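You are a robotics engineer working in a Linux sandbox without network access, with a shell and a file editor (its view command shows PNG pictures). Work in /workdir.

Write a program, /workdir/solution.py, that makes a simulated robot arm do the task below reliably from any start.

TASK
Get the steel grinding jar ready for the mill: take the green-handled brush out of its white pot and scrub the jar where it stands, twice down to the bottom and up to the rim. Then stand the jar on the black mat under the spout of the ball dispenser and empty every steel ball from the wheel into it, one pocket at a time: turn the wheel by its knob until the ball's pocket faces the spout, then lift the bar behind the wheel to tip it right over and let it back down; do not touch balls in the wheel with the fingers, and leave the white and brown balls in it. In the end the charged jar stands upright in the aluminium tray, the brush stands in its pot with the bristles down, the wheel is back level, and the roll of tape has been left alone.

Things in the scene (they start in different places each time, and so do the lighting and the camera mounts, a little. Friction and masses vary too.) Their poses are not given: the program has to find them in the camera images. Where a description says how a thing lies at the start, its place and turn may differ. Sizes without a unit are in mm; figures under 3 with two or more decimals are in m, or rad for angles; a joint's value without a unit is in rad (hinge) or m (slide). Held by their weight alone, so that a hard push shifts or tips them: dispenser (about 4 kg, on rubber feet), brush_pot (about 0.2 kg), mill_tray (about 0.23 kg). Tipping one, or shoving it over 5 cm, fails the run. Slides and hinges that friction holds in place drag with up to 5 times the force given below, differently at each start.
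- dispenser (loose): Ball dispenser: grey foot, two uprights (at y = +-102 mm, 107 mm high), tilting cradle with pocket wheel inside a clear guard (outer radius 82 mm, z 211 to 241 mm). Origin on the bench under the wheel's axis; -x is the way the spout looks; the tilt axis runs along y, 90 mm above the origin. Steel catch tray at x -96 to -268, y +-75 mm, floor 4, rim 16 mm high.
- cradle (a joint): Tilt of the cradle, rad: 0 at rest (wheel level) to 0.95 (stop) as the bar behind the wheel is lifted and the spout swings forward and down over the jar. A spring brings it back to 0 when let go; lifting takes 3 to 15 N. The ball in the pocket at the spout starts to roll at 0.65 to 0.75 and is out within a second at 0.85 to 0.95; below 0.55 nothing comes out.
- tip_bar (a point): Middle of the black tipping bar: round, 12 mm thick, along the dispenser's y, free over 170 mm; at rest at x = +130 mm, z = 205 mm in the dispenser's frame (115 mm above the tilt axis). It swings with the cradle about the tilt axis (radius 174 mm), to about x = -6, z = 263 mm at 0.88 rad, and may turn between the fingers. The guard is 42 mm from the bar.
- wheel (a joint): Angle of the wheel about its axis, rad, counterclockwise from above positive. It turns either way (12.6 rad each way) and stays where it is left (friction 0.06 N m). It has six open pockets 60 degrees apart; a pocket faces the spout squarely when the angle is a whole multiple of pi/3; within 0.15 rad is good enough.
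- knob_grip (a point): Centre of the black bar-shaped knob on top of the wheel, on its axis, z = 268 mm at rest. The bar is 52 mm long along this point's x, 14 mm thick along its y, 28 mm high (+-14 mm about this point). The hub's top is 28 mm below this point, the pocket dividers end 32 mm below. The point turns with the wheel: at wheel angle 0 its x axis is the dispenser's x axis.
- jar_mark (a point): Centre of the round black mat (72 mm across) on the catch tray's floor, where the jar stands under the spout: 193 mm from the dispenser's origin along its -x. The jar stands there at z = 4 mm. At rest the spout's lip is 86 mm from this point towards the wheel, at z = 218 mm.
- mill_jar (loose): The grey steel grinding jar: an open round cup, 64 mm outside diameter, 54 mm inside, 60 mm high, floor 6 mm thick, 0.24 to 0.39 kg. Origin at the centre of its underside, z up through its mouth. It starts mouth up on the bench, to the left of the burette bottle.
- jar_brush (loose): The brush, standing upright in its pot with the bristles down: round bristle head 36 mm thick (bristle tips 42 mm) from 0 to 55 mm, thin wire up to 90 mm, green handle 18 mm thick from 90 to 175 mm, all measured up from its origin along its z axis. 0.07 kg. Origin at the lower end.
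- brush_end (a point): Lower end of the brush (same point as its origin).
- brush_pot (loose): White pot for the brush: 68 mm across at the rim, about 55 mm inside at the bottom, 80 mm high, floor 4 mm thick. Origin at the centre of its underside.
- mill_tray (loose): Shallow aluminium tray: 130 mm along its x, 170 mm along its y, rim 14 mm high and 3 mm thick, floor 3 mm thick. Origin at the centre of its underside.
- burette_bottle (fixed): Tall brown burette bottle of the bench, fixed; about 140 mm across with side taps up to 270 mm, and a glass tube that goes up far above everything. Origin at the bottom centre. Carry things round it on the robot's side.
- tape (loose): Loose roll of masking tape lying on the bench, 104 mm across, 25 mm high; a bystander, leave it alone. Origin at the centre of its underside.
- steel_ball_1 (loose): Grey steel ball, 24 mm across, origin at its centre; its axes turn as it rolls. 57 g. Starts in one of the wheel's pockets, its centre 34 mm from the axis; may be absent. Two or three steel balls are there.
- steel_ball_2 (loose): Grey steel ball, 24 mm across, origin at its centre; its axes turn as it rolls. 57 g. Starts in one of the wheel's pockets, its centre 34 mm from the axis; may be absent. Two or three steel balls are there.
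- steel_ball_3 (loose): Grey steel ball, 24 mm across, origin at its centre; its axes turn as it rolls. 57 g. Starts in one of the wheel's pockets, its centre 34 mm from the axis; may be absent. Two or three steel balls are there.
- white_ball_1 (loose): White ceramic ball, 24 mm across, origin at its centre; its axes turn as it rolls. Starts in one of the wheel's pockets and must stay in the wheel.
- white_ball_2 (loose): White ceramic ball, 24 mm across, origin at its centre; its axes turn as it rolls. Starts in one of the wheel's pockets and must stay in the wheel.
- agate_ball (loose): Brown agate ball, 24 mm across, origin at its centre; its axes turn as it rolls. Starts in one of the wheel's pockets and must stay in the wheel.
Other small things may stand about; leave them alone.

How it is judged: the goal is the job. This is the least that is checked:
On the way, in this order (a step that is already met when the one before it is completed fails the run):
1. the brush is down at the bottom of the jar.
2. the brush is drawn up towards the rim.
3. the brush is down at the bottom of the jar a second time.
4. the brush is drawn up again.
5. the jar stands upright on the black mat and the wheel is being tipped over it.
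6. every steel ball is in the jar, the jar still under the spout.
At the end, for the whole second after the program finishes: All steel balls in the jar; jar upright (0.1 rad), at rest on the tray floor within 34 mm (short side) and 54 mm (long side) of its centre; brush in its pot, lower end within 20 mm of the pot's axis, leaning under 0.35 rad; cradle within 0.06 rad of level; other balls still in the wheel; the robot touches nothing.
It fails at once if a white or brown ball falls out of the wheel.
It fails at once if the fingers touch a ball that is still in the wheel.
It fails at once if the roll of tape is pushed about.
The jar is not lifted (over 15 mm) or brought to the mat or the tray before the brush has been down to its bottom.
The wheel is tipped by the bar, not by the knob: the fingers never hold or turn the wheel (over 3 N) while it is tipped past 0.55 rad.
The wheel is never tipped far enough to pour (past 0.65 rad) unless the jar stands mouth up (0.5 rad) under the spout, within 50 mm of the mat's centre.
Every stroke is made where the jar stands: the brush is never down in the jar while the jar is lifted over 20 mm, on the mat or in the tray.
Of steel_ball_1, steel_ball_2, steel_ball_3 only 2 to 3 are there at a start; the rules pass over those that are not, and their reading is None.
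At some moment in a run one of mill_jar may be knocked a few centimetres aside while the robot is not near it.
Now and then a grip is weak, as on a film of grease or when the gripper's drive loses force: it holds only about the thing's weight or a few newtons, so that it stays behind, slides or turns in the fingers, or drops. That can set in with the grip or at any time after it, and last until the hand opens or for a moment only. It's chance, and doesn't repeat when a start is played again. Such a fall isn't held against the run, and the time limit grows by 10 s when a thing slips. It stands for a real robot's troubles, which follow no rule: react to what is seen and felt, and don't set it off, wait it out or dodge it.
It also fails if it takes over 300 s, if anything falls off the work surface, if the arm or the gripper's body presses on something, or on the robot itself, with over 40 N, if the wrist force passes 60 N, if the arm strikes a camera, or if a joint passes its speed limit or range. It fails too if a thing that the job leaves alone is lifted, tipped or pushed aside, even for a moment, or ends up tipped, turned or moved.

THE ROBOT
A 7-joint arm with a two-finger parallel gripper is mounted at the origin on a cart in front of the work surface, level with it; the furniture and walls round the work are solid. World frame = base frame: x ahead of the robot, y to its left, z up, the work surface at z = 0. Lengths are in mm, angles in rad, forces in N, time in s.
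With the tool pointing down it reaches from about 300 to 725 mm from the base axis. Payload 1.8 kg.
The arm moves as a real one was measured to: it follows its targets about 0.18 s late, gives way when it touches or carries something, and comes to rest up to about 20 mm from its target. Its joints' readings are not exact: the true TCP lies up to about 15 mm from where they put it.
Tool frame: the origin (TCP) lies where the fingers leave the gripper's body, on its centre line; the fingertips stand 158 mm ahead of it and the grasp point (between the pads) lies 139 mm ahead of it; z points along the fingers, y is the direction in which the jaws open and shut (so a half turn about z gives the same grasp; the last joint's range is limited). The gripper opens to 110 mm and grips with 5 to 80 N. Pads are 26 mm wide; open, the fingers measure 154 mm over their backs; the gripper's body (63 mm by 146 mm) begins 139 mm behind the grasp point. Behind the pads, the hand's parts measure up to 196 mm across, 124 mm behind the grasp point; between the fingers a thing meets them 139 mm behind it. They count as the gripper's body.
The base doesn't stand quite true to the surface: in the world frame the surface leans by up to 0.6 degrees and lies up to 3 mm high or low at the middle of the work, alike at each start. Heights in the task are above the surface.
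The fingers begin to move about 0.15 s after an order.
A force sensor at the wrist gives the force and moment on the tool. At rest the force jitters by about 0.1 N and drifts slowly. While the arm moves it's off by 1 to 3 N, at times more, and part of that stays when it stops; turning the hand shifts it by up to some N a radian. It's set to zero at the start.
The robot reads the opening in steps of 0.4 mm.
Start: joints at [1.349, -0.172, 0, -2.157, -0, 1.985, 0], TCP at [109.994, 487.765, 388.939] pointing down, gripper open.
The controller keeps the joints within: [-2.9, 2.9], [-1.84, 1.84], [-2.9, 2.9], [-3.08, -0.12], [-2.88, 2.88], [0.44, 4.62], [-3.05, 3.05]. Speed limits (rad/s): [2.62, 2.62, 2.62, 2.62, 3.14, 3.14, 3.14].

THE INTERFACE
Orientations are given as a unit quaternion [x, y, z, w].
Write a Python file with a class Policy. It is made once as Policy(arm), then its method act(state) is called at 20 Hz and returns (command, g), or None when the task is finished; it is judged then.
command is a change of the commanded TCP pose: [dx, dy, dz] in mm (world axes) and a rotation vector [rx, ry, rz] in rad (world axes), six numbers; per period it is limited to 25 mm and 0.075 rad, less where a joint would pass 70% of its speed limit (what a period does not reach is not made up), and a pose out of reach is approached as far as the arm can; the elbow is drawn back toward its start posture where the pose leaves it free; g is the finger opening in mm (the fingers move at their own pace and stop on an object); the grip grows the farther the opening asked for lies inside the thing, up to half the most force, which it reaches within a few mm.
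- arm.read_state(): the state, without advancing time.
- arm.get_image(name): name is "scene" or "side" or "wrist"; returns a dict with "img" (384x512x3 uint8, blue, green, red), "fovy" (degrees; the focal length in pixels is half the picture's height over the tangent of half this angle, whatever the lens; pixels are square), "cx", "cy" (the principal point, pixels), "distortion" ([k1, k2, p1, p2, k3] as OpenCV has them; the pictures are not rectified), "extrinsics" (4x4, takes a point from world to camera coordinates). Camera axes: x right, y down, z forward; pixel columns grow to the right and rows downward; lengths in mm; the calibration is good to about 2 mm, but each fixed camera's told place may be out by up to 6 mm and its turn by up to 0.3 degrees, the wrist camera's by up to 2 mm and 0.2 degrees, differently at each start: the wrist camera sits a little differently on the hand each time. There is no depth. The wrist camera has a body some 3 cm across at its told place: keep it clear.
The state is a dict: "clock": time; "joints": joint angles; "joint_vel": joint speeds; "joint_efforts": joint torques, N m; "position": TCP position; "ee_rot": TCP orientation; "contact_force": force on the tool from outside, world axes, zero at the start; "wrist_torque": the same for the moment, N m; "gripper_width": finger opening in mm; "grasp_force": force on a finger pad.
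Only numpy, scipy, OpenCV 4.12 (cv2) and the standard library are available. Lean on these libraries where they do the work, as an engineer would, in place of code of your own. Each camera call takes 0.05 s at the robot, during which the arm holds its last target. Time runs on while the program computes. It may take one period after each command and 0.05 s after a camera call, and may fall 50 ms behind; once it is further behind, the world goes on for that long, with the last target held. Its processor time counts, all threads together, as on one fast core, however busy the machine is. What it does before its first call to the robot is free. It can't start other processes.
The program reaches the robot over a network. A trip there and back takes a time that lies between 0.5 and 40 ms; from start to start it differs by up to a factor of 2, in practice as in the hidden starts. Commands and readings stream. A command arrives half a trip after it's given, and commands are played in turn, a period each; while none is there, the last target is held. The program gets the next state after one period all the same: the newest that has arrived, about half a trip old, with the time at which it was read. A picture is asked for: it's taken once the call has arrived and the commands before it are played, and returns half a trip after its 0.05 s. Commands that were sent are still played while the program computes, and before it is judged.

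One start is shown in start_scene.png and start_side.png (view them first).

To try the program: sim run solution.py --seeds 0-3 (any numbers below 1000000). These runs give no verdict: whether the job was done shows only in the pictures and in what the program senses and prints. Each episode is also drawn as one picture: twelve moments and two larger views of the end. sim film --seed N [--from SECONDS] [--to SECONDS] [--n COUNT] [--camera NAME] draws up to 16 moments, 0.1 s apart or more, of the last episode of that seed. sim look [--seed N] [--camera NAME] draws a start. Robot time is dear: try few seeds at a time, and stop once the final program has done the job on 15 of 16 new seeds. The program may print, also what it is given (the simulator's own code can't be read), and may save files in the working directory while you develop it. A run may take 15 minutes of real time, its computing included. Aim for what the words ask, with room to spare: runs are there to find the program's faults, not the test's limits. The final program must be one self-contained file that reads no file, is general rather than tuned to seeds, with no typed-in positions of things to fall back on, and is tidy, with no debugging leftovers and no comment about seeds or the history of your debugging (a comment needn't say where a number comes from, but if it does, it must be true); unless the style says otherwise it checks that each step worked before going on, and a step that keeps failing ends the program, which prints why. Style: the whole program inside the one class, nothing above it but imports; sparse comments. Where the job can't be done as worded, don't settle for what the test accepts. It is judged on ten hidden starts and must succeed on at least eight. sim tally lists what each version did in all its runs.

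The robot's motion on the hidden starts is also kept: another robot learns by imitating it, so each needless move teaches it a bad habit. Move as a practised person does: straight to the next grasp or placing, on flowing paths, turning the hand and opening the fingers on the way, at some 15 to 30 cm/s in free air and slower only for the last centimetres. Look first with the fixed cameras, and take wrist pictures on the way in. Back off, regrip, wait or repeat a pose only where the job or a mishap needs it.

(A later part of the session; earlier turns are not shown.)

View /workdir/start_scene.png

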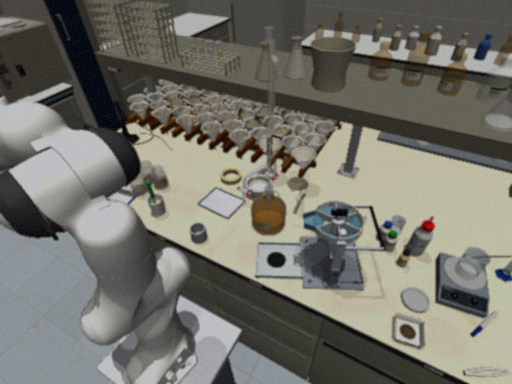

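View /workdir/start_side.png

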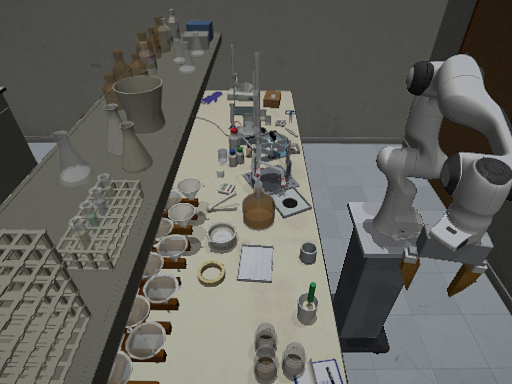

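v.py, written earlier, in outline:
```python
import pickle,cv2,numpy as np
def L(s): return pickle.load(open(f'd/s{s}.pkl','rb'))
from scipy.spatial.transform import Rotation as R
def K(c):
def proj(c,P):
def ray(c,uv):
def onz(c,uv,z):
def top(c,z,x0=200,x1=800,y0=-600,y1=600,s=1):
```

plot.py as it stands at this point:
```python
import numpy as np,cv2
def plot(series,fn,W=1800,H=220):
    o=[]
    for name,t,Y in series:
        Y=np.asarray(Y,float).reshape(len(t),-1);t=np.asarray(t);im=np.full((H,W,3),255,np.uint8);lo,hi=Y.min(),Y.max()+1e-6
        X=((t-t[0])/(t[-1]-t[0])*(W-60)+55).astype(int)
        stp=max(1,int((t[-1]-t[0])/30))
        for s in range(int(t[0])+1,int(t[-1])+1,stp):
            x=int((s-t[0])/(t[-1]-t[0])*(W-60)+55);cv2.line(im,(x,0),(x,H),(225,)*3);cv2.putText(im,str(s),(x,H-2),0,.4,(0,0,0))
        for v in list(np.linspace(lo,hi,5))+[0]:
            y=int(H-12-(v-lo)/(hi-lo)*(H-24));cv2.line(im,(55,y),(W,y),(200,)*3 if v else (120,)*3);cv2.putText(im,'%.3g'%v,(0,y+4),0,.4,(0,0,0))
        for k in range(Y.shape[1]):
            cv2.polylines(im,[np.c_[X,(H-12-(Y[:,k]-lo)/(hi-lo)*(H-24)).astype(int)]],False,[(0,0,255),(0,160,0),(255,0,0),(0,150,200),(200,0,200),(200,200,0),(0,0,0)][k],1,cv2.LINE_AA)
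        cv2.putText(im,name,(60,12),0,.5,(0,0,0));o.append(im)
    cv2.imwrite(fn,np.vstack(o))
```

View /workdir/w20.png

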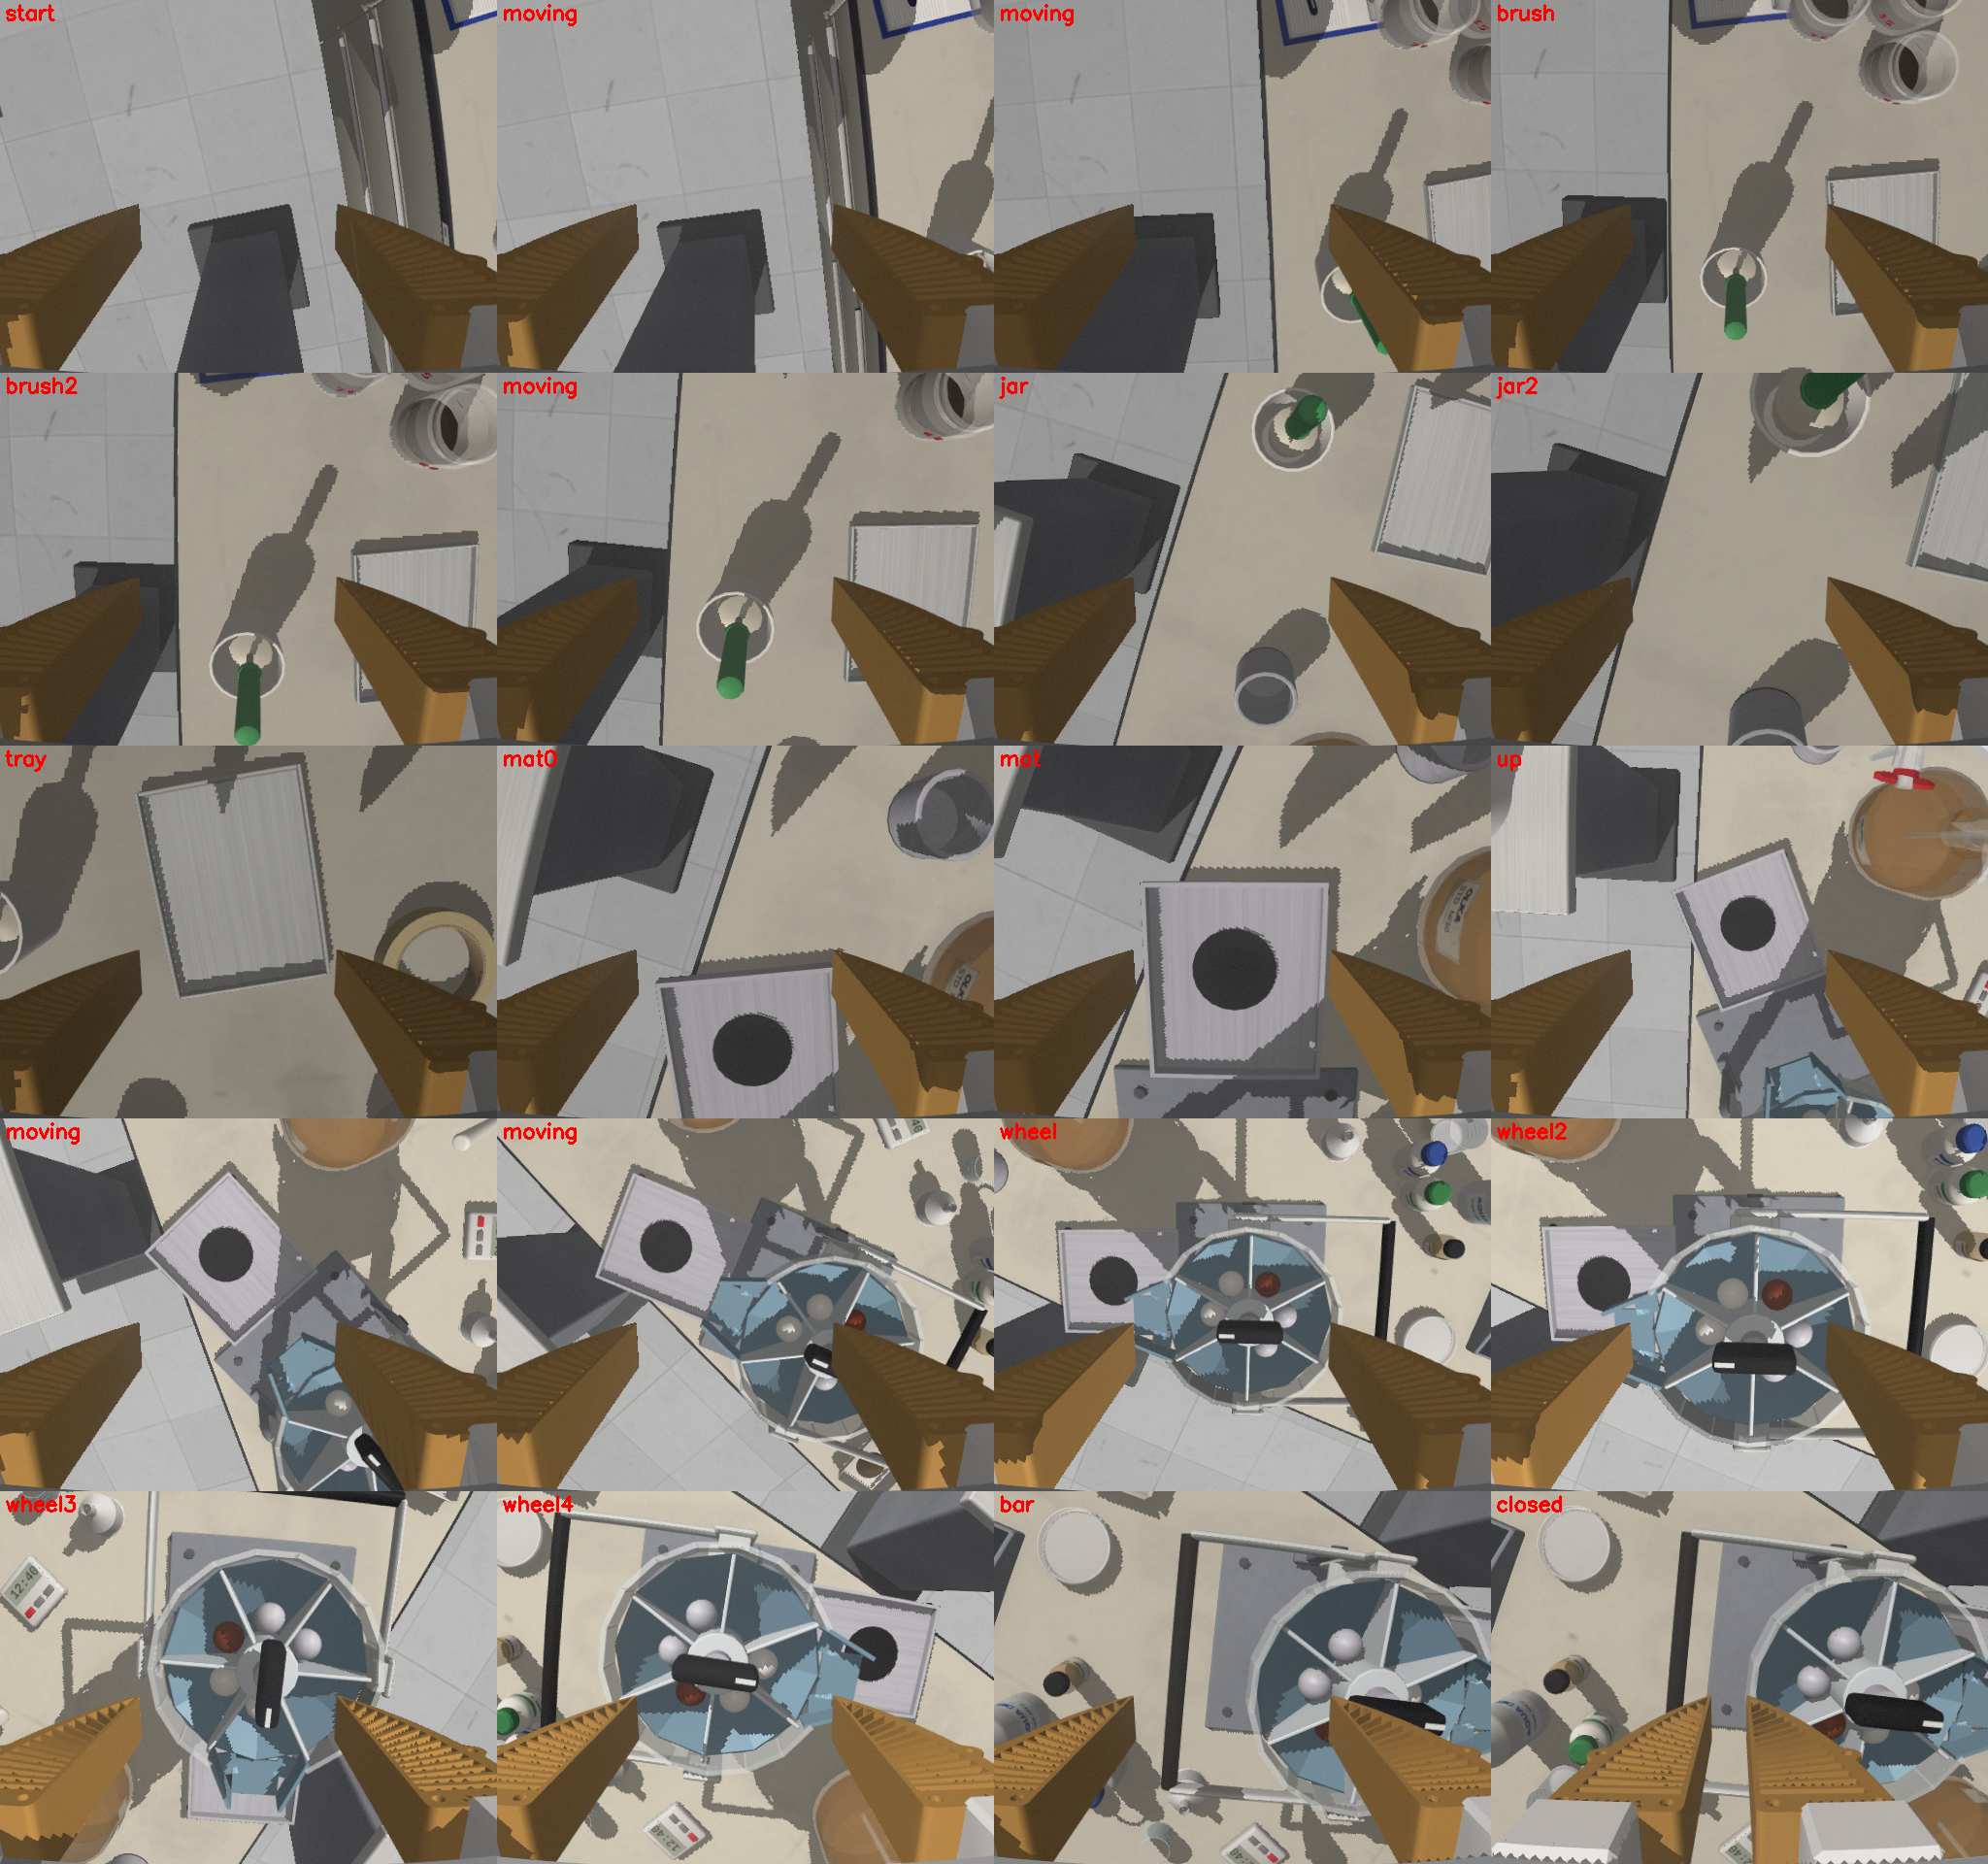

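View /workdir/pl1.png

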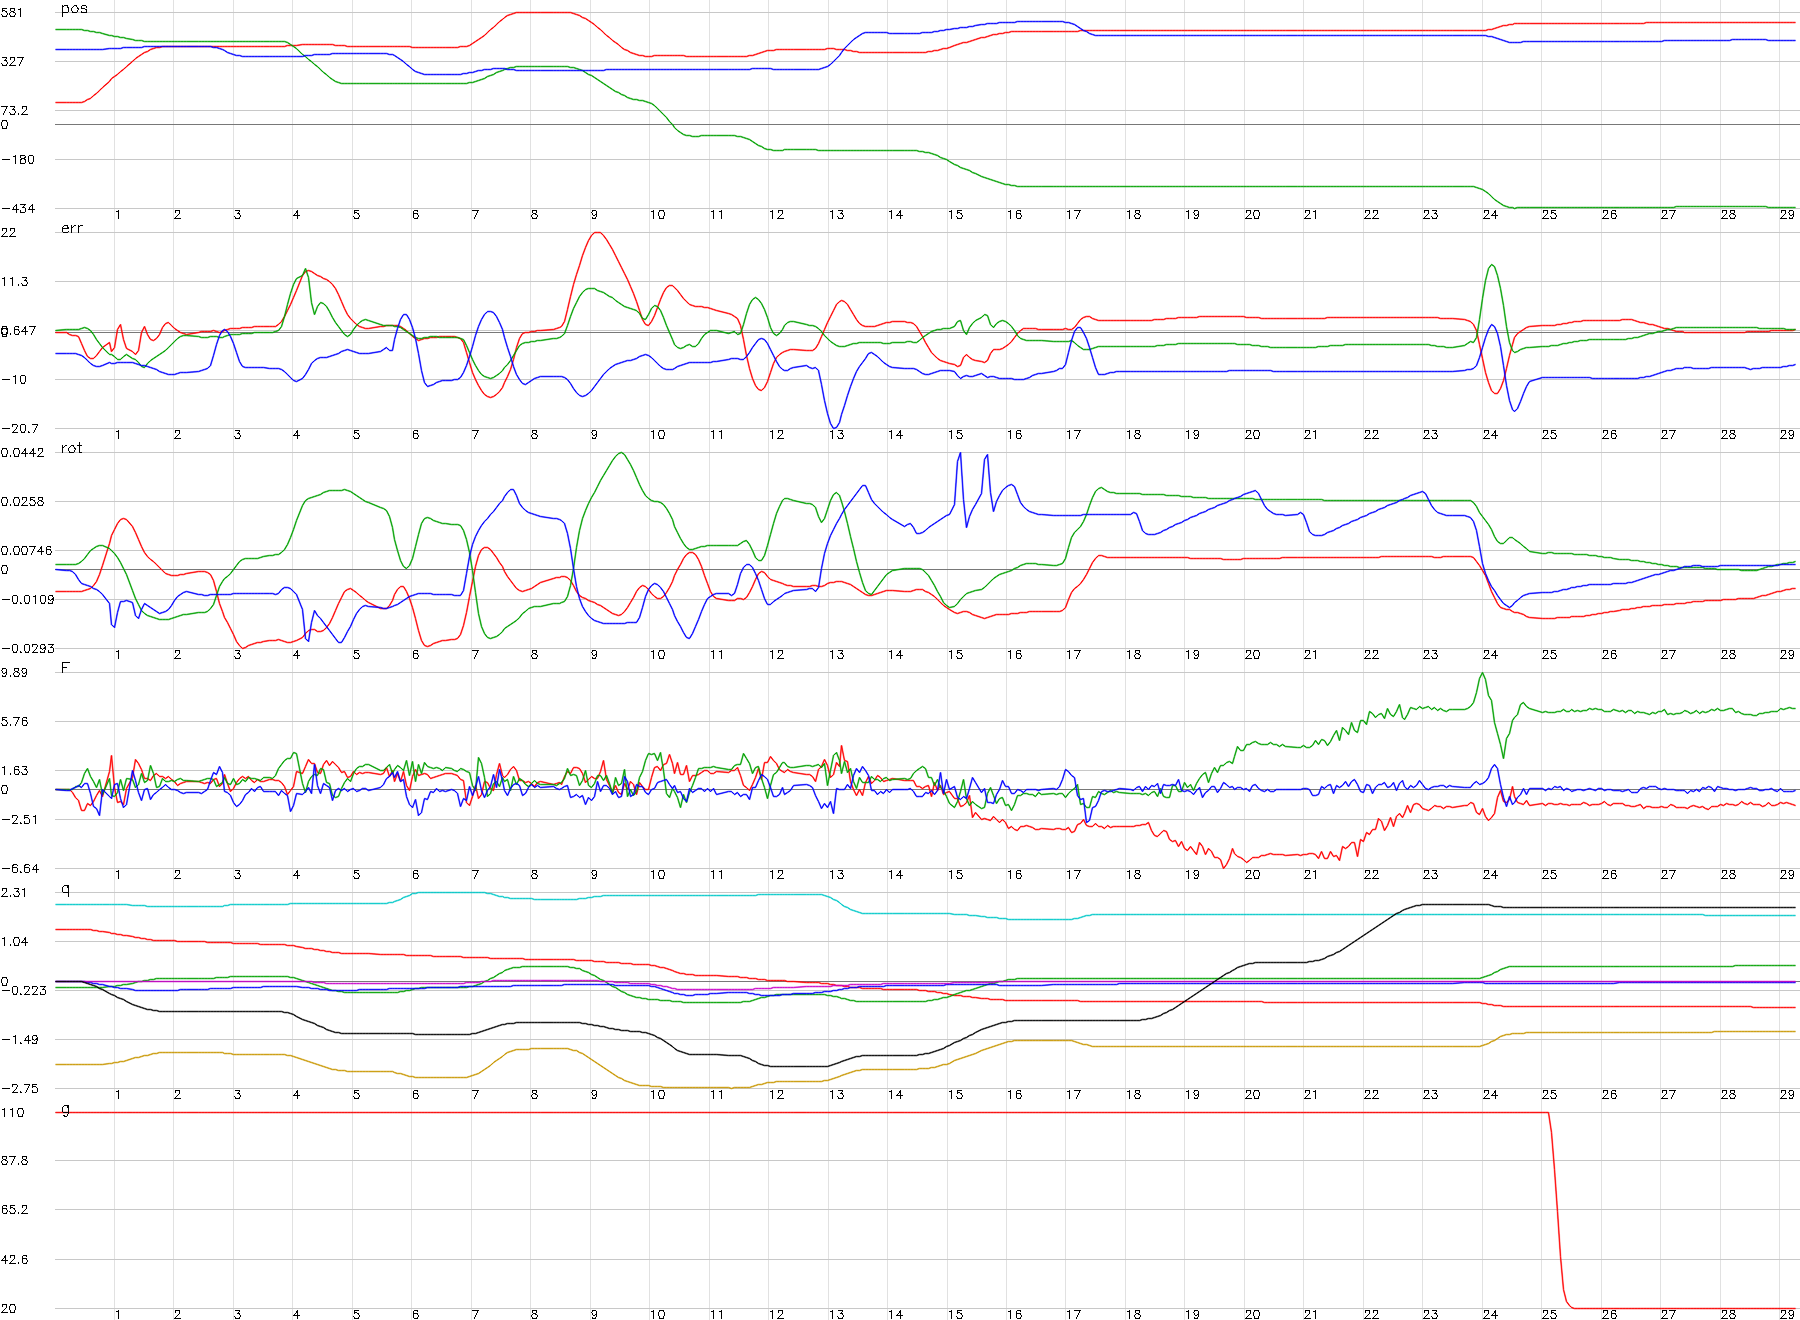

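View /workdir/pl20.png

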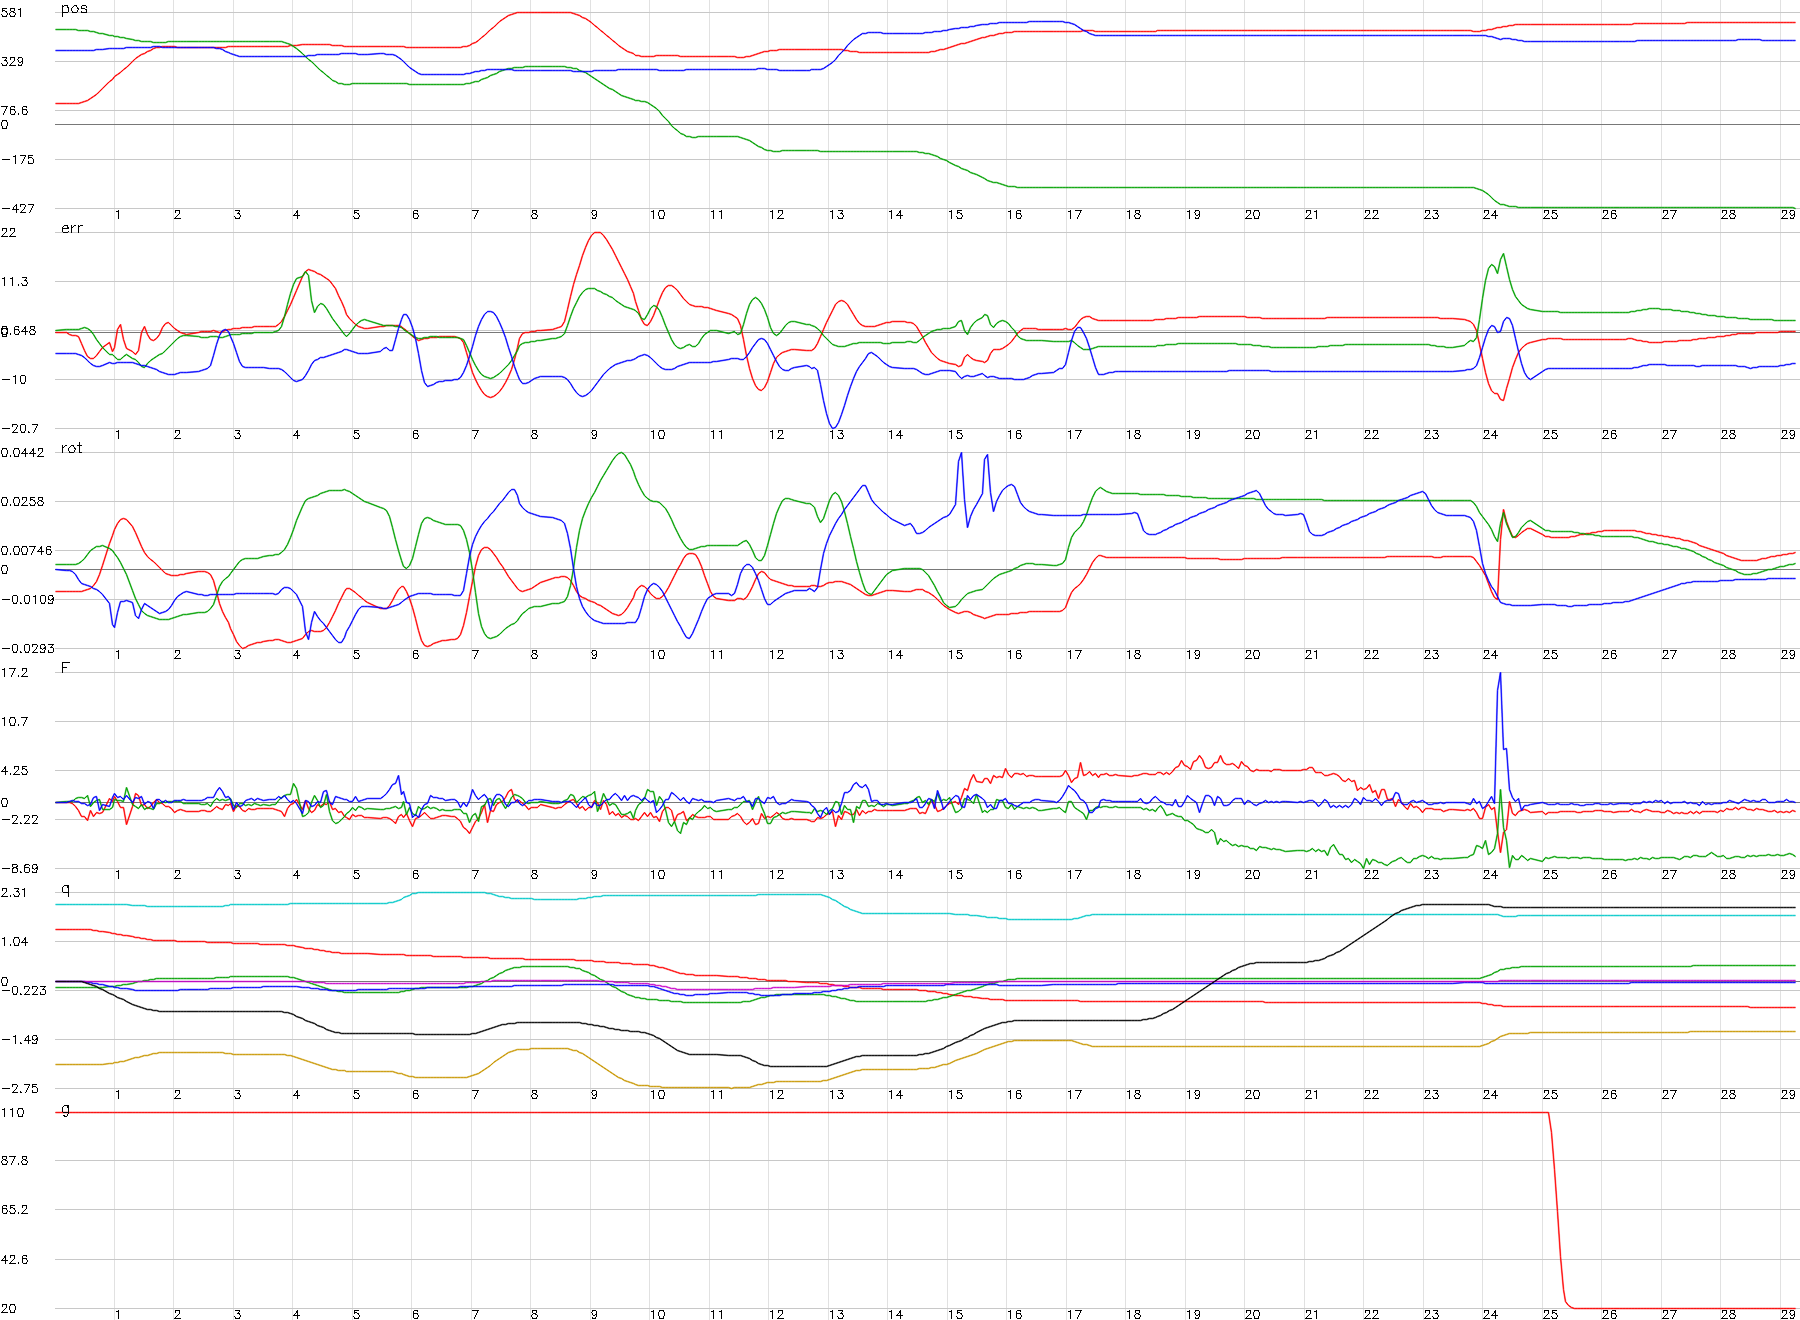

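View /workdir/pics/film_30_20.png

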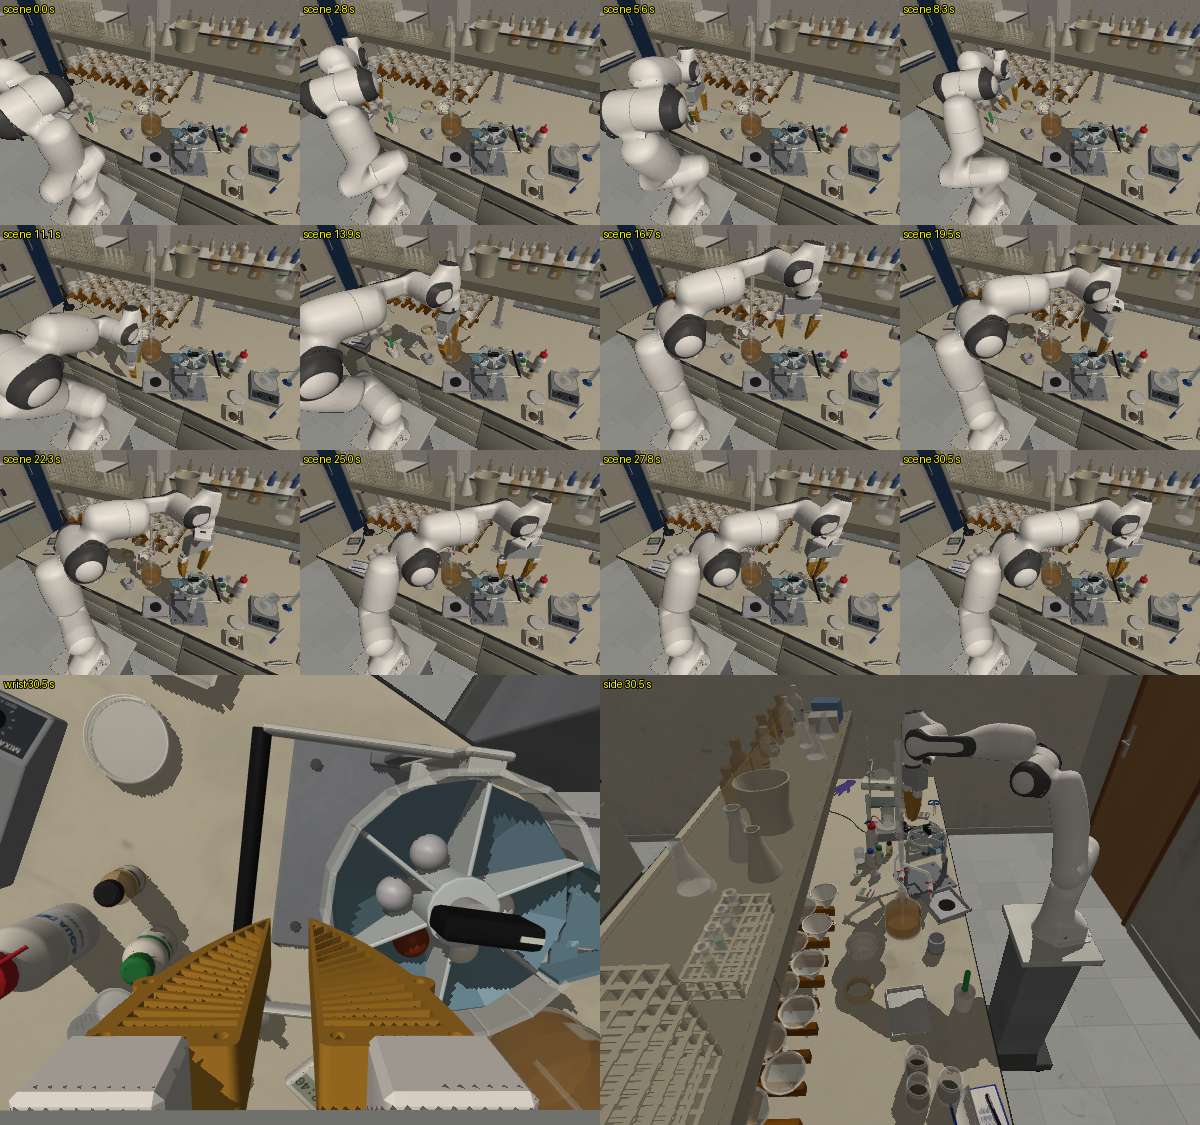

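```bash
cd /workdir; cat > kin.py <<'E'
import numpy as np
DH=[(0,333,0),(0,0,-1),(0,316,1),(82.5,0,1),(-82.5,384,-1),(0,0,1),(88,0,1)]
def frames(q):
    T=np.eye(4);o=[]
    for (a,d,s),t in zip(DH,q):
        ca,sa=1-abs(s),s;c,n=np.cos(t),np.sin(t)
        T=T@np.array([[c,-n,0,a],[n*ca,c*ca,-sa,-sa*d],[n*sa,c*sa,ca,ca*d],[0,0,0,1]]);o.append(T)
    return np.array(o)
def jac(q,p):
    F=frames(q);z=F[:,:3,2];return np.vstack([np.cross(z,p-F[:,:3,3]).T,z.T])
E
python3 - <<'E'
from v import *;from kin import *;from plot import plot
np.set_printoptions(precision=4,suppress=True,linewidth=150)
log,ims=pickle.load(open('d/a1.pkl','rb'))
for i in (0,200,400):
    st=log[i][0];T=np.eye(4);T[:3,:3]=R.from_quat(st['ee_rot']).as_matrix();T[:3,3]=st['position']
    print(np.linalg.inv(frames(st['joints'])[-1])@T)
t=np.array([l[0]['clock'] for l in log]);print(np.diff(t)[:40])
for x in ims[:8]: print(x[0],x[1],x[2]['clock'],x[4]['clock'], np.linalg.inv(x[3]['extrinsics'])[:3,3], x[4]['position']+R.from_quat(x[4]['ee_rot']).apply([70.494,5.151,-63.574]))
Q=np.array([l[0]['joints'] for l in log]);V=np.gradient(Q,t,axis=0);A=np.gradient(V,t,axis=0)
C=np.array([l[1] for l in log]);Y=np.array([l[2] for l in log])
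W=np.array([1,1,1,300,300,300])
for lag in (0,.05,.1):
  for eps in (.0005,.002,.005):
    S=np.zeros_like(Q)
    for i in range(1,len(Q)): S[i]=np.clip(S[i-1]+(Q[i]-Q[i-1])/eps,-1,1)
    X=[];y=[]
    for i,l in enumerate(log):
        c=np.array([np.interp(t[i]-lag,t,C[:,k]) for k in range(3)]);yw=np.interp(t[i]-lag,t,Y)
        e=np.r_[c-l[0]['position'],((R.from_euler('z',yw)*R.from_euler('x',np.pi))*R.from_quat(l[0]['ee_rot']).inv()).as_rotvec()]
        J=jac(Q[i],l[0]['position'])*W[:,None]
        X.append(np.hstack([J*V[i],J*S[i],J*A[i],J]));y.append(e*W)
    X=np.vstack(X);y=np.hstack(y);b=np.linalg.lstsq(X,y,rcond=None)[0];r=(y-X@b).reshape(-1,6)
    print(lag,eps,r.std(0));print(b.reshape(4,7))
E
```

```text
[[  1.   -0.    0.   -0. ]
 [ -0.    1.   -0.   -0. ]
 [ -0.    0.    1.  190.5]
 [  0.    0.    0.    1. ]]
[[  1.    0.    0.    0. ]
 [ -0.    1.    0.    0. ]
 [ -0.   -0.    1.  190.5]
 [  0.    0.    0.    1. ]]
[[  1.   -0.   -0.   -0. ]
 [ -0.    1.   -0.   -0. ]
 [  0.    0.    1.  190.5]
 [  0.    0.    0.    1. ]]
[0.2    0.05   0.05   0.05   0.05   0.05   0.05   0.05   0.05   0.05   0.05   0.05   0.05   0.1083 0.05   0.05   0.05   0.05   0.05   0.05   0.1
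 0.05   0.05   0.05   0.05   0.05   0.05   0.05   0.05   0.05   0.05   0.05   0.05   0.05   0.05   0.05   0.05   0.05   0.05   0.2   ]
start wrist 0.0 0.05 [130.7847 556.5501 447.4701] [130.7813 556.5523 447.4699]
start scene 0.0 0.1 [-144.9771 -413.5202  963.5988] [130.7861 556.5499 447.4671]
start side 0.0 0.15 [ 607.0915 1006.759  1031.4622] [130.787  556.5506 447.4713]
moving wrist 0.8 0.8583 [207.2752 536.4237 451.2713] [222.2588 532.6376 452.9188]
moving wrist 1.2083 1.2583 [307.457  513.7217 460.5327] [320.6741 510.7369 461.6007]
brush wrist 2.2083 2.2583 [402.3602 500.2    464.0034] [402.4308 500.1731 464.0439]
brush scene 2.2083 2.3083 [-144.9771 -413.5202  963.5988] [402.5695 500.0808 464.0579]
brush side 2.2083 2.3583 [ 607.0915 1006.759  1031.4622] [402.7449 499.9503 464.049 ]
0 0.0005 [3.9693 2.9812 3.9236 2.158  3.0584 2.1652]
[[ 0.154   0.2178  0.1728  0.2162  0.1646  0.2412  0.1834]
 [-0.0017  0.004   0.0006  0.0038  0.0073  0.0084  0.0125]
 [ 0.018   0.0262  0.0163  0.0212  0.017   0.0175  0.0128]
 [-0.0109 -0.0162  0.0063 -0.0031  0.0026 -0.004   0.0023]]
0 0.002 [4.112  3.1079 3.8758 2.1923 3.1859 2.2153]
[[ 0.1552  0.2254  0.1737  0.2222  0.1691  0.2405  0.1837]
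 [-0.0028  0.0009  0.0003  0.0007  0.0068  0.0075  0.0124]
 [ 0.0179  0.026   0.0164  0.0211  0.0179  0.0176  0.0129]
 [-0.0122 -0.0163  0.0068 -0.0033  0.0029 -0.0038  0.0023]]
0 0.005 [4.1224 3.1209 3.8428 2.2212 3.2299 2.2618]
[[ 0.1571  0.2279  0.1761  0.2229  0.1764  0.2399  0.1841]
 [-0.0036 -0.0005 -0.0003  0.0003  0.0062  0.0074  0.0121]
 [ 0.0176  0.026   0.0165  0.021   0.0184  0.018   0.013 ]
 [-0.0135 -0.0154  0.0077 -0.0032  0.0034 -0.0038  0.0022]]
0.05 0.0005 [3.1674 2.2288 3.174  1.954  2.7524 1.7793]
[[ 0.1119  0.1815  0.131   0.1766  0.128   0.1956  0.1347]
 [ 0.0009  0.0035  0.0001  0.0036  0.007   0.0091  0.0128]
 [ 0.0109  0.0185  0.0107  0.014   0.01    0.011   0.0056]
 [-0.0079 -0.0162  0.0065 -0.0027  0.0028 -0.0043  0.0022]]
0.05 0.002 [3.3501 2.3766 3.0731 1.9954 2.8722 1.8203]
[[ 0.1141  0.1889  0.1335  0.1821  0.1331  0.1947  0.1349]
 [-0.0004  0.0003 -0.0005  0.0008  0.0065  0.0083  0.0126]
 [ 0.0106  0.0184  0.0108  0.0138  0.0108  0.0111  0.0057]
 [-0.0095 -0.0159  0.0074 -0.0028  0.0032 -0.0042  0.0021]]
0.05 0.005 [3.3563 2.3745 3.0342 2.033  2.9189 1.8736]
[[ 0.1156  0.1911  0.1361  0.1826  0.1404  0.1943  0.1354]
 [-0.0012 -0.0008 -0.0011  0.0005  0.0059  0.0082  0.0123]
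 [ 0.0103  0.0184  0.0108  0.0138  0.0112  0.0116  0.0059]
 [-0.0107 -0.0151  0.0084 -0.0027  0.0037 -0.0042  0.002 ]]
0.1 0.0005 [2.8132 2.1094 2.8795 1.8078 2.5075 1.6259]
[[ 0.0678  0.1413  0.0886  0.1335  0.0822  0.147   0.0847]
 [ 0.002   0.003  -0.0003  0.0035  0.0073  0.0097  0.0132]
 [ 0.0047  0.0116  0.0065  0.0076  0.0058  0.0052  0.0002]
 [-0.0062 -0.016   0.0066 -0.0023  0.0027 -0.0046  0.0022]]
0.1 0.002 [3.0147 2.2374 2.7315 1.8562 2.6155 1.6529]
[[ 0.0708  0.1487  0.0924  0.1386  0.0879  0.1458  0.0849]
 [ 0.0006 -0.0002 -0.0013  0.001   0.0067  0.0091  0.013 ]
 [ 0.0043  0.0114  0.0065  0.0074  0.0066  0.0054  0.0003]
 [-0.0079 -0.0155  0.0077 -0.0024  0.0031 -0.0045  0.0021]]
0.1 0.005 [3.0128 2.2204 2.6907 1.901  2.6645 1.7098]
[[ 0.0718  0.1506  0.0951  0.1389  0.0958  0.1456  0.0854]
 [-0.0001 -0.0012 -0.0019  0.0007  0.0061  0.009   0.0127]
 [ 0.0041  0.0114  0.0063  0.0074  0.0069  0.0059  0.0005]
 [-0.0092 -0.0148  0.0088 -0.0022  0.0036 -0.0046  0.002 ]]
```

```bash
cd /workdir; cat > idn.py <<'E'
from v import *;from kin import *;from plot import plot
np.set_printoptions(precision=4,suppress=True,linewidth=150)
log,ims=pickle.load(open('d/a1.pkl','rb'))
t=np.array([l[0]['clock'] for l in log])
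Q=np.array([l[0]['joints'] for l in log]);V=np.array([l[0]['joint_vel'] for l in log]);A=np.gradient(V,t,axis=0)
print(np.abs(V-np.gradient(Q,t,axis=0)).mean(0))
TQ=np.array([l[0]['joint_efforts'] for l in log])
C=np.array([np.r_[l[1],l[2]] for l in log])
tt=np.c_[t[1:]-.0499,t[1:]].ravel();CC=np.stack([C[:-1],C[1:]],1).reshape(-1,4)
W=np.array([1,1,1,300,300,300])
for lag in (0.025,.05,.075,.1):
  for eps in (.0001,.0005,.002):
    S=np.zeros_like(Q)
    for i in range(1,len(Q)): S[i]=np.clip(S[i-1]+(Q[i]-Q[i-1])/eps,-1,1)
    X=[];y=[]
    for i,l in enumerate(log):
        c=np.array([np.interp(t[i]-lag,tt,CC[:,k]) for k in range(4)]);yw=c[3];c=c[:3]
        e=np.r_[c-l[0]['position'],((R.from_euler('z',yw)*R.from_euler('x',np.pi))*R.from_quat(l[0]['ee_rot']).inv()).as_rotvec()]
        J=jac(Q[i],l[0]['position'])*W[:,None]
        X.append(np.hstack([J*V[i],J*S[i],J*A[i],J*[0,1,0,1,0,1,0],J*np.tanh(V[i]/.02)]));y.append(e*W)
    X=np.vstack(X);y=np.hstack(y);b=np.linalg.lstsq(X,y,rcond=None)[0];r=(y-X@b).reshape(-1,6)
    print(lag,eps,r.std(0));
    if eps==.0005: print(b.reshape(-1,7))
    if lag==.075 and eps==.0005: plot([('r',t,r[:,:3]),('r',t,r[:,3:]),('V',t,V),('T',t,TQ[:,[0,2,4,5,6]])],'t.png')
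E
python3 idn.py
```

View /workdir/t.png

```text
[0.0015 0.002  0.0016 0.0023 0.0011 0.0017 0.0031]
0.025 0.0001 [3.6601 2.5921 3.6101 2.0497 2.8473 1.8319]
0.025 0.0005 [3.688  2.619  3.6227 2.1005 2.9016 1.8609]
[[ 0.1285  0.1955  0.1367  0.1944  0.0951  0.2139  0.1513]
 [ 0.0041  0.0035  0.0004  0.0034  0.0098  0.008   0.0092]
 [ 0.0145  0.0214  0.0129  0.0168  0.012   0.0133  0.0091]
 [ 0.     -0.0161 -0.     -0.0025  0.     -0.0042  0.    ]
 [ 0.0004  0.0013  0.0025  0.0008  0.0032  0.0025  0.0079]]
0.025 0.002 [3.7684 2.7322 3.5719 2.1627 3.0053 1.8777]
0.05 0.0001 [3.2781 2.2628 3.2493 1.9272 2.6785 1.6768]
0.05 0.0005 [3.3054 2.2932 3.2567 1.9792 2.7326 1.7073]
[[ 0.1091  0.1792  0.1147  0.1756  0.0795  0.1898  0.1275]
 [ 0.004   0.0036  0.0004  0.0036  0.0099  0.0083  0.0096]
 [ 0.0115  0.0177  0.0104  0.0134  0.0085  0.0102  0.0059]
 [ 0.     -0.016  -0.     -0.0024  0.     -0.0043  0.    ]
 [-0.0003  0.0002  0.0022  0.0001  0.0026  0.0029  0.007 ]]
0.05 0.002 [3.4119 2.4328 3.1864 2.0422 2.8361 1.7269]
0.075 0.0001 [3.0143 2.1054 3.0477 1.8351 2.5389 1.5424]
0.075 0.0005 [3.0417 2.1369 3.0506 1.8867 2.5922 1.5725]
[[ 0.0893  0.1609  0.0937  0.1548  0.059   0.1652  0.1031]
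 [ 0.0038  0.0036  0.0002  0.0037  0.01    0.0087  0.01  ]
 [ 0.0085  0.0144  0.0082  0.0103  0.0065  0.0074  0.0031]
 [ 0.     -0.016  -0.     -0.0022  0.     -0.0045  0.    ]
 [-0.0008 -0.0008  0.002  -0.0004  0.0024  0.0029  0.0065]]
0.075 0.002 [3.1725 2.2893 2.9618 1.9506 2.6931 1.5927]
0.1 0.0001 [2.868  2.1095 2.9089 1.7595 2.4179 1.5008]
0.1 0.0005 [2.8933 2.1394 2.9079 1.8099 2.4698 1.5279]
[[ 0.0695  0.1427  0.0727  0.1341  0.0387  0.1406  0.0788]
 [ 0.0036  0.0035 -0.      0.0039  0.0101  0.0091  0.0103]
 [ 0.0055  0.011   0.0061  0.0071  0.0044  0.0046  0.0003]
 [ 0.     -0.0159 -0.     -0.002   0.     -0.0046  0.    ]
 [-0.0012 -0.0017  0.0017 -0.0008  0.0021  0.0029  0.006 ]]
0.1 0.002 [3.0452 2.2937 2.8003 1.8743 2.5668 1.5473]
```

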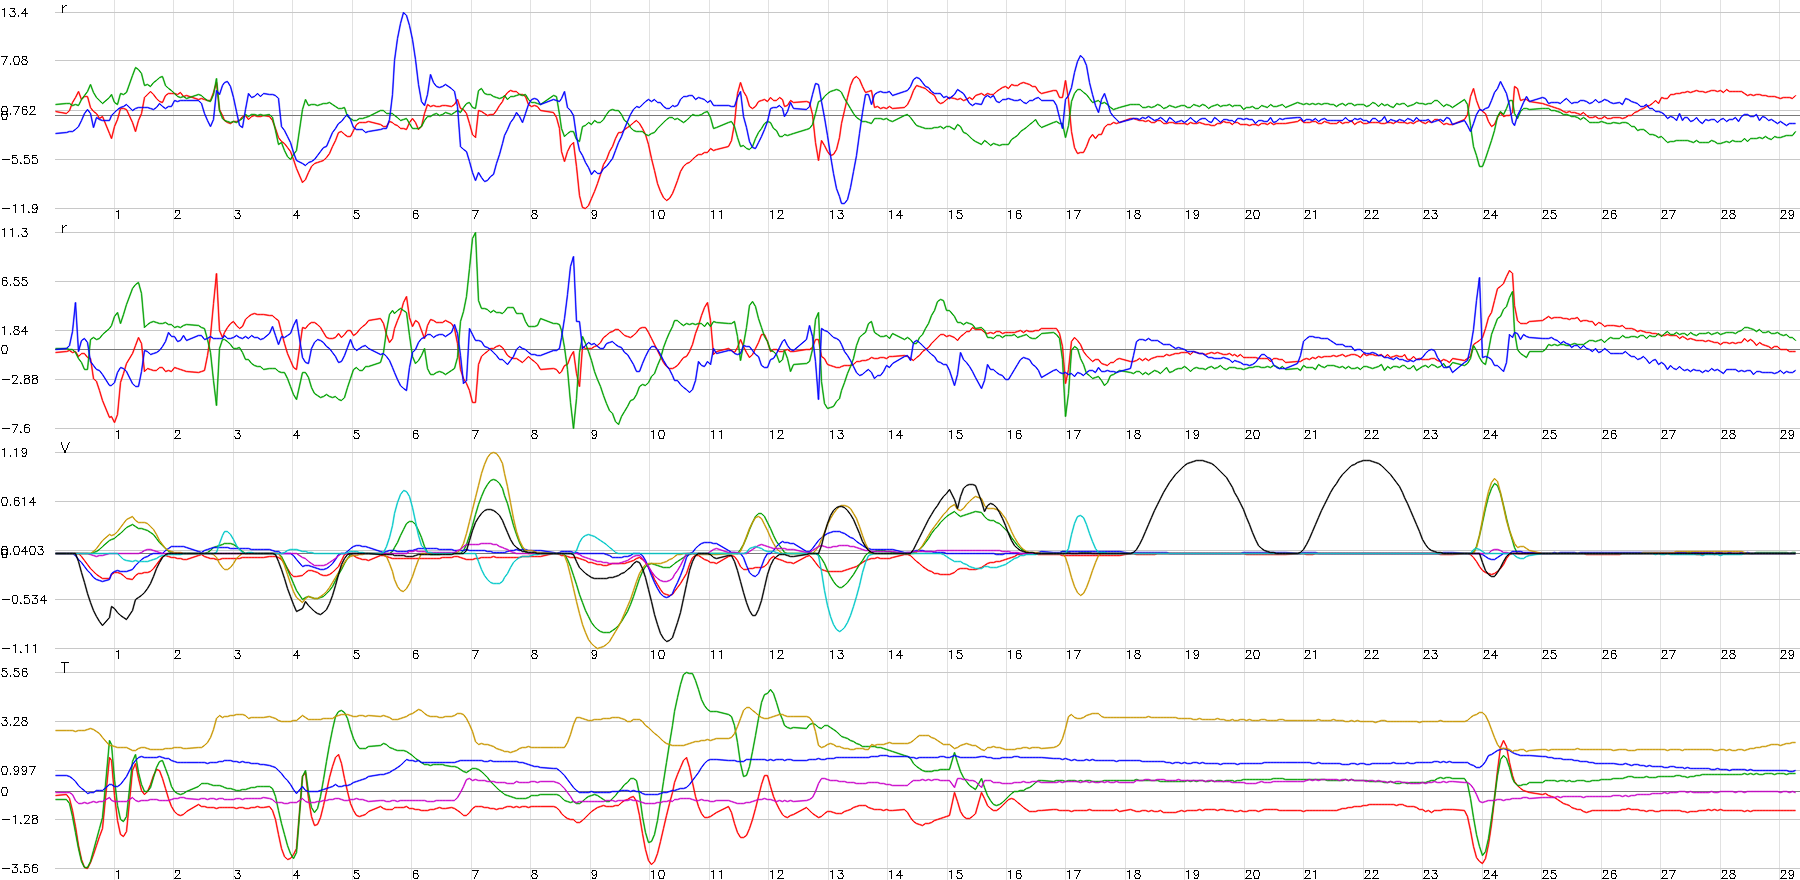

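```bash
cd /workdir; cat > geo.py <<'E'
from v import *
def rect(c,pose,z,x0,x1,y0,y1,s):
    X,Y=np.meshgrid(np.arange(x0,x1,1/s),np.arange(y1,y0,-1/s))
    P=R.from_euler('z',pose[3]).apply(np.stack([X,Y,X*0+z],-1).reshape(-1,3))+pose[:3]
    uv=proj(c,P).astype(np.float32).reshape(*X.shape,2);im=cv2.remap(c['img'],uv[...,0],uv[...,1],cv2.INTER_CUBIC)
    for x in range(x0,x1,10):
        for y in range(y0,y1,10): cv2.circle(im,(int((x-x0)*s),int((y1-y)*s)),2 if x%50==0 and y%50==0 else 0,(0,0,255),-1)
    return im
E
python3 - <<'E'
from geo import *
np.set_printoptions(precision=1,suppress=True,linewidth=150)
for s in (1,20):
  log,ims=pickle.load(open(f'd/a{s}.pkl','rb'))
  w=[x for x in ims if x[1]=='wrist']
  # mat centre and agate
  obs=[];oa=[]
  for k,x in enumerate(w):
    c=x[3];im=c['img'].astype(float)
    m=(im.max(2)<55).astype(np.uint8);m=cv2.morphologyEx(m,cv2.MORPH_OPEN,np.ones((5,5)))
    for ct in cv2.findContours(m,cv2.RETR_EXTERNAL,cv2.CHAIN_APPROX_NONE)[0]:
        if len(ct)<60: continue
        P=onz(c,ct[:,0],4)[:,:2];cc,r=cv2.minEnclosingCircle(P.astype(np.float32));a=cv2.contourArea(P.astype(np.float32))
        if 33<r<39 and a>.9*np.pi*r*r: print(s,k,x[0],'mat',np.array(cc),round(r,1),round(np.sqrt(a/np.pi),1));obs.append((c,proj(c,np.r_[cc,4])))
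    m=((im[...,2]>1.7*im[...,1])&(im[...,1]<1.5*im[...,0])&(im[...,2]>50)).astype(np.uint8);m=cv2.morphologyEx(m,cv2.MORPH_OPEN,np.ones((3,3)))
    for ct in cv2.findContours(m,cv2.RETR_EXTERNAL,cv2.CHAIN_APPROX_NONE)[0]:
        cc,r=cv2.minEnclosingCircle(ct)
        if k>11 and r>9 and cv2.contourArea(ct)>.75*np.pi*r*r: oa.append((c,cc));print('  ag',k,onz(c,cc,225),r)
  print(tri(obs));print(tri(oa))
  for n in ('scene','side'):
    c=[x[3] for x in ims if x[1]==n][0];im=c['img'];m=(im.max(2)<60).astype(np.uint8);m=cv2.morphologyEx(m,cv2.MORPH_OPEN,np.ones((3,3)))
    for ct in cv2.findContours(m,cv2.RETR_EXTERNAL,cv2.CHAIN_APPROX_NONE)[0]:
        if len(ct)<20: continue
        P=onz(c,ct[:,0],4)[:,:2];cc,r=cv2.minEnclosingCircle(P.astype(np.float32));a=cv2.contourArea(P.astype(np.float32))
        if 30<r<42 and a>.75*np.pi*r*r: print(n,np.array(cc),r)
E
```

```text
1 9 mat0 mat [ 388.  -153.2] 36.6 34.9
  ag 16 [[ 497.8 -350.6  225. ]] 12.99530029296875
(array([289.7, 139.3, 618.2]), [np.float64(1.0322890769809483e-13)])
(array([ 517.1, -396.6,  591.7]), [np.float64(6.563663310873835e-14)])
scene [ 389.  -140.6] 33.78295135498047
side [ 380.8 -146.4] 35.32295227050781
Traceback (most recent call last):
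  File "<stdin>", line 19, in <module>
  File "/workdir/v.py", line 27, in tri
    p=np.linalg.solve(A,b);return p,[np.linalg.norm(M@(p-o)) for M,o in rs]
numpy.linalg.LinAlgError: Singular matrix
```

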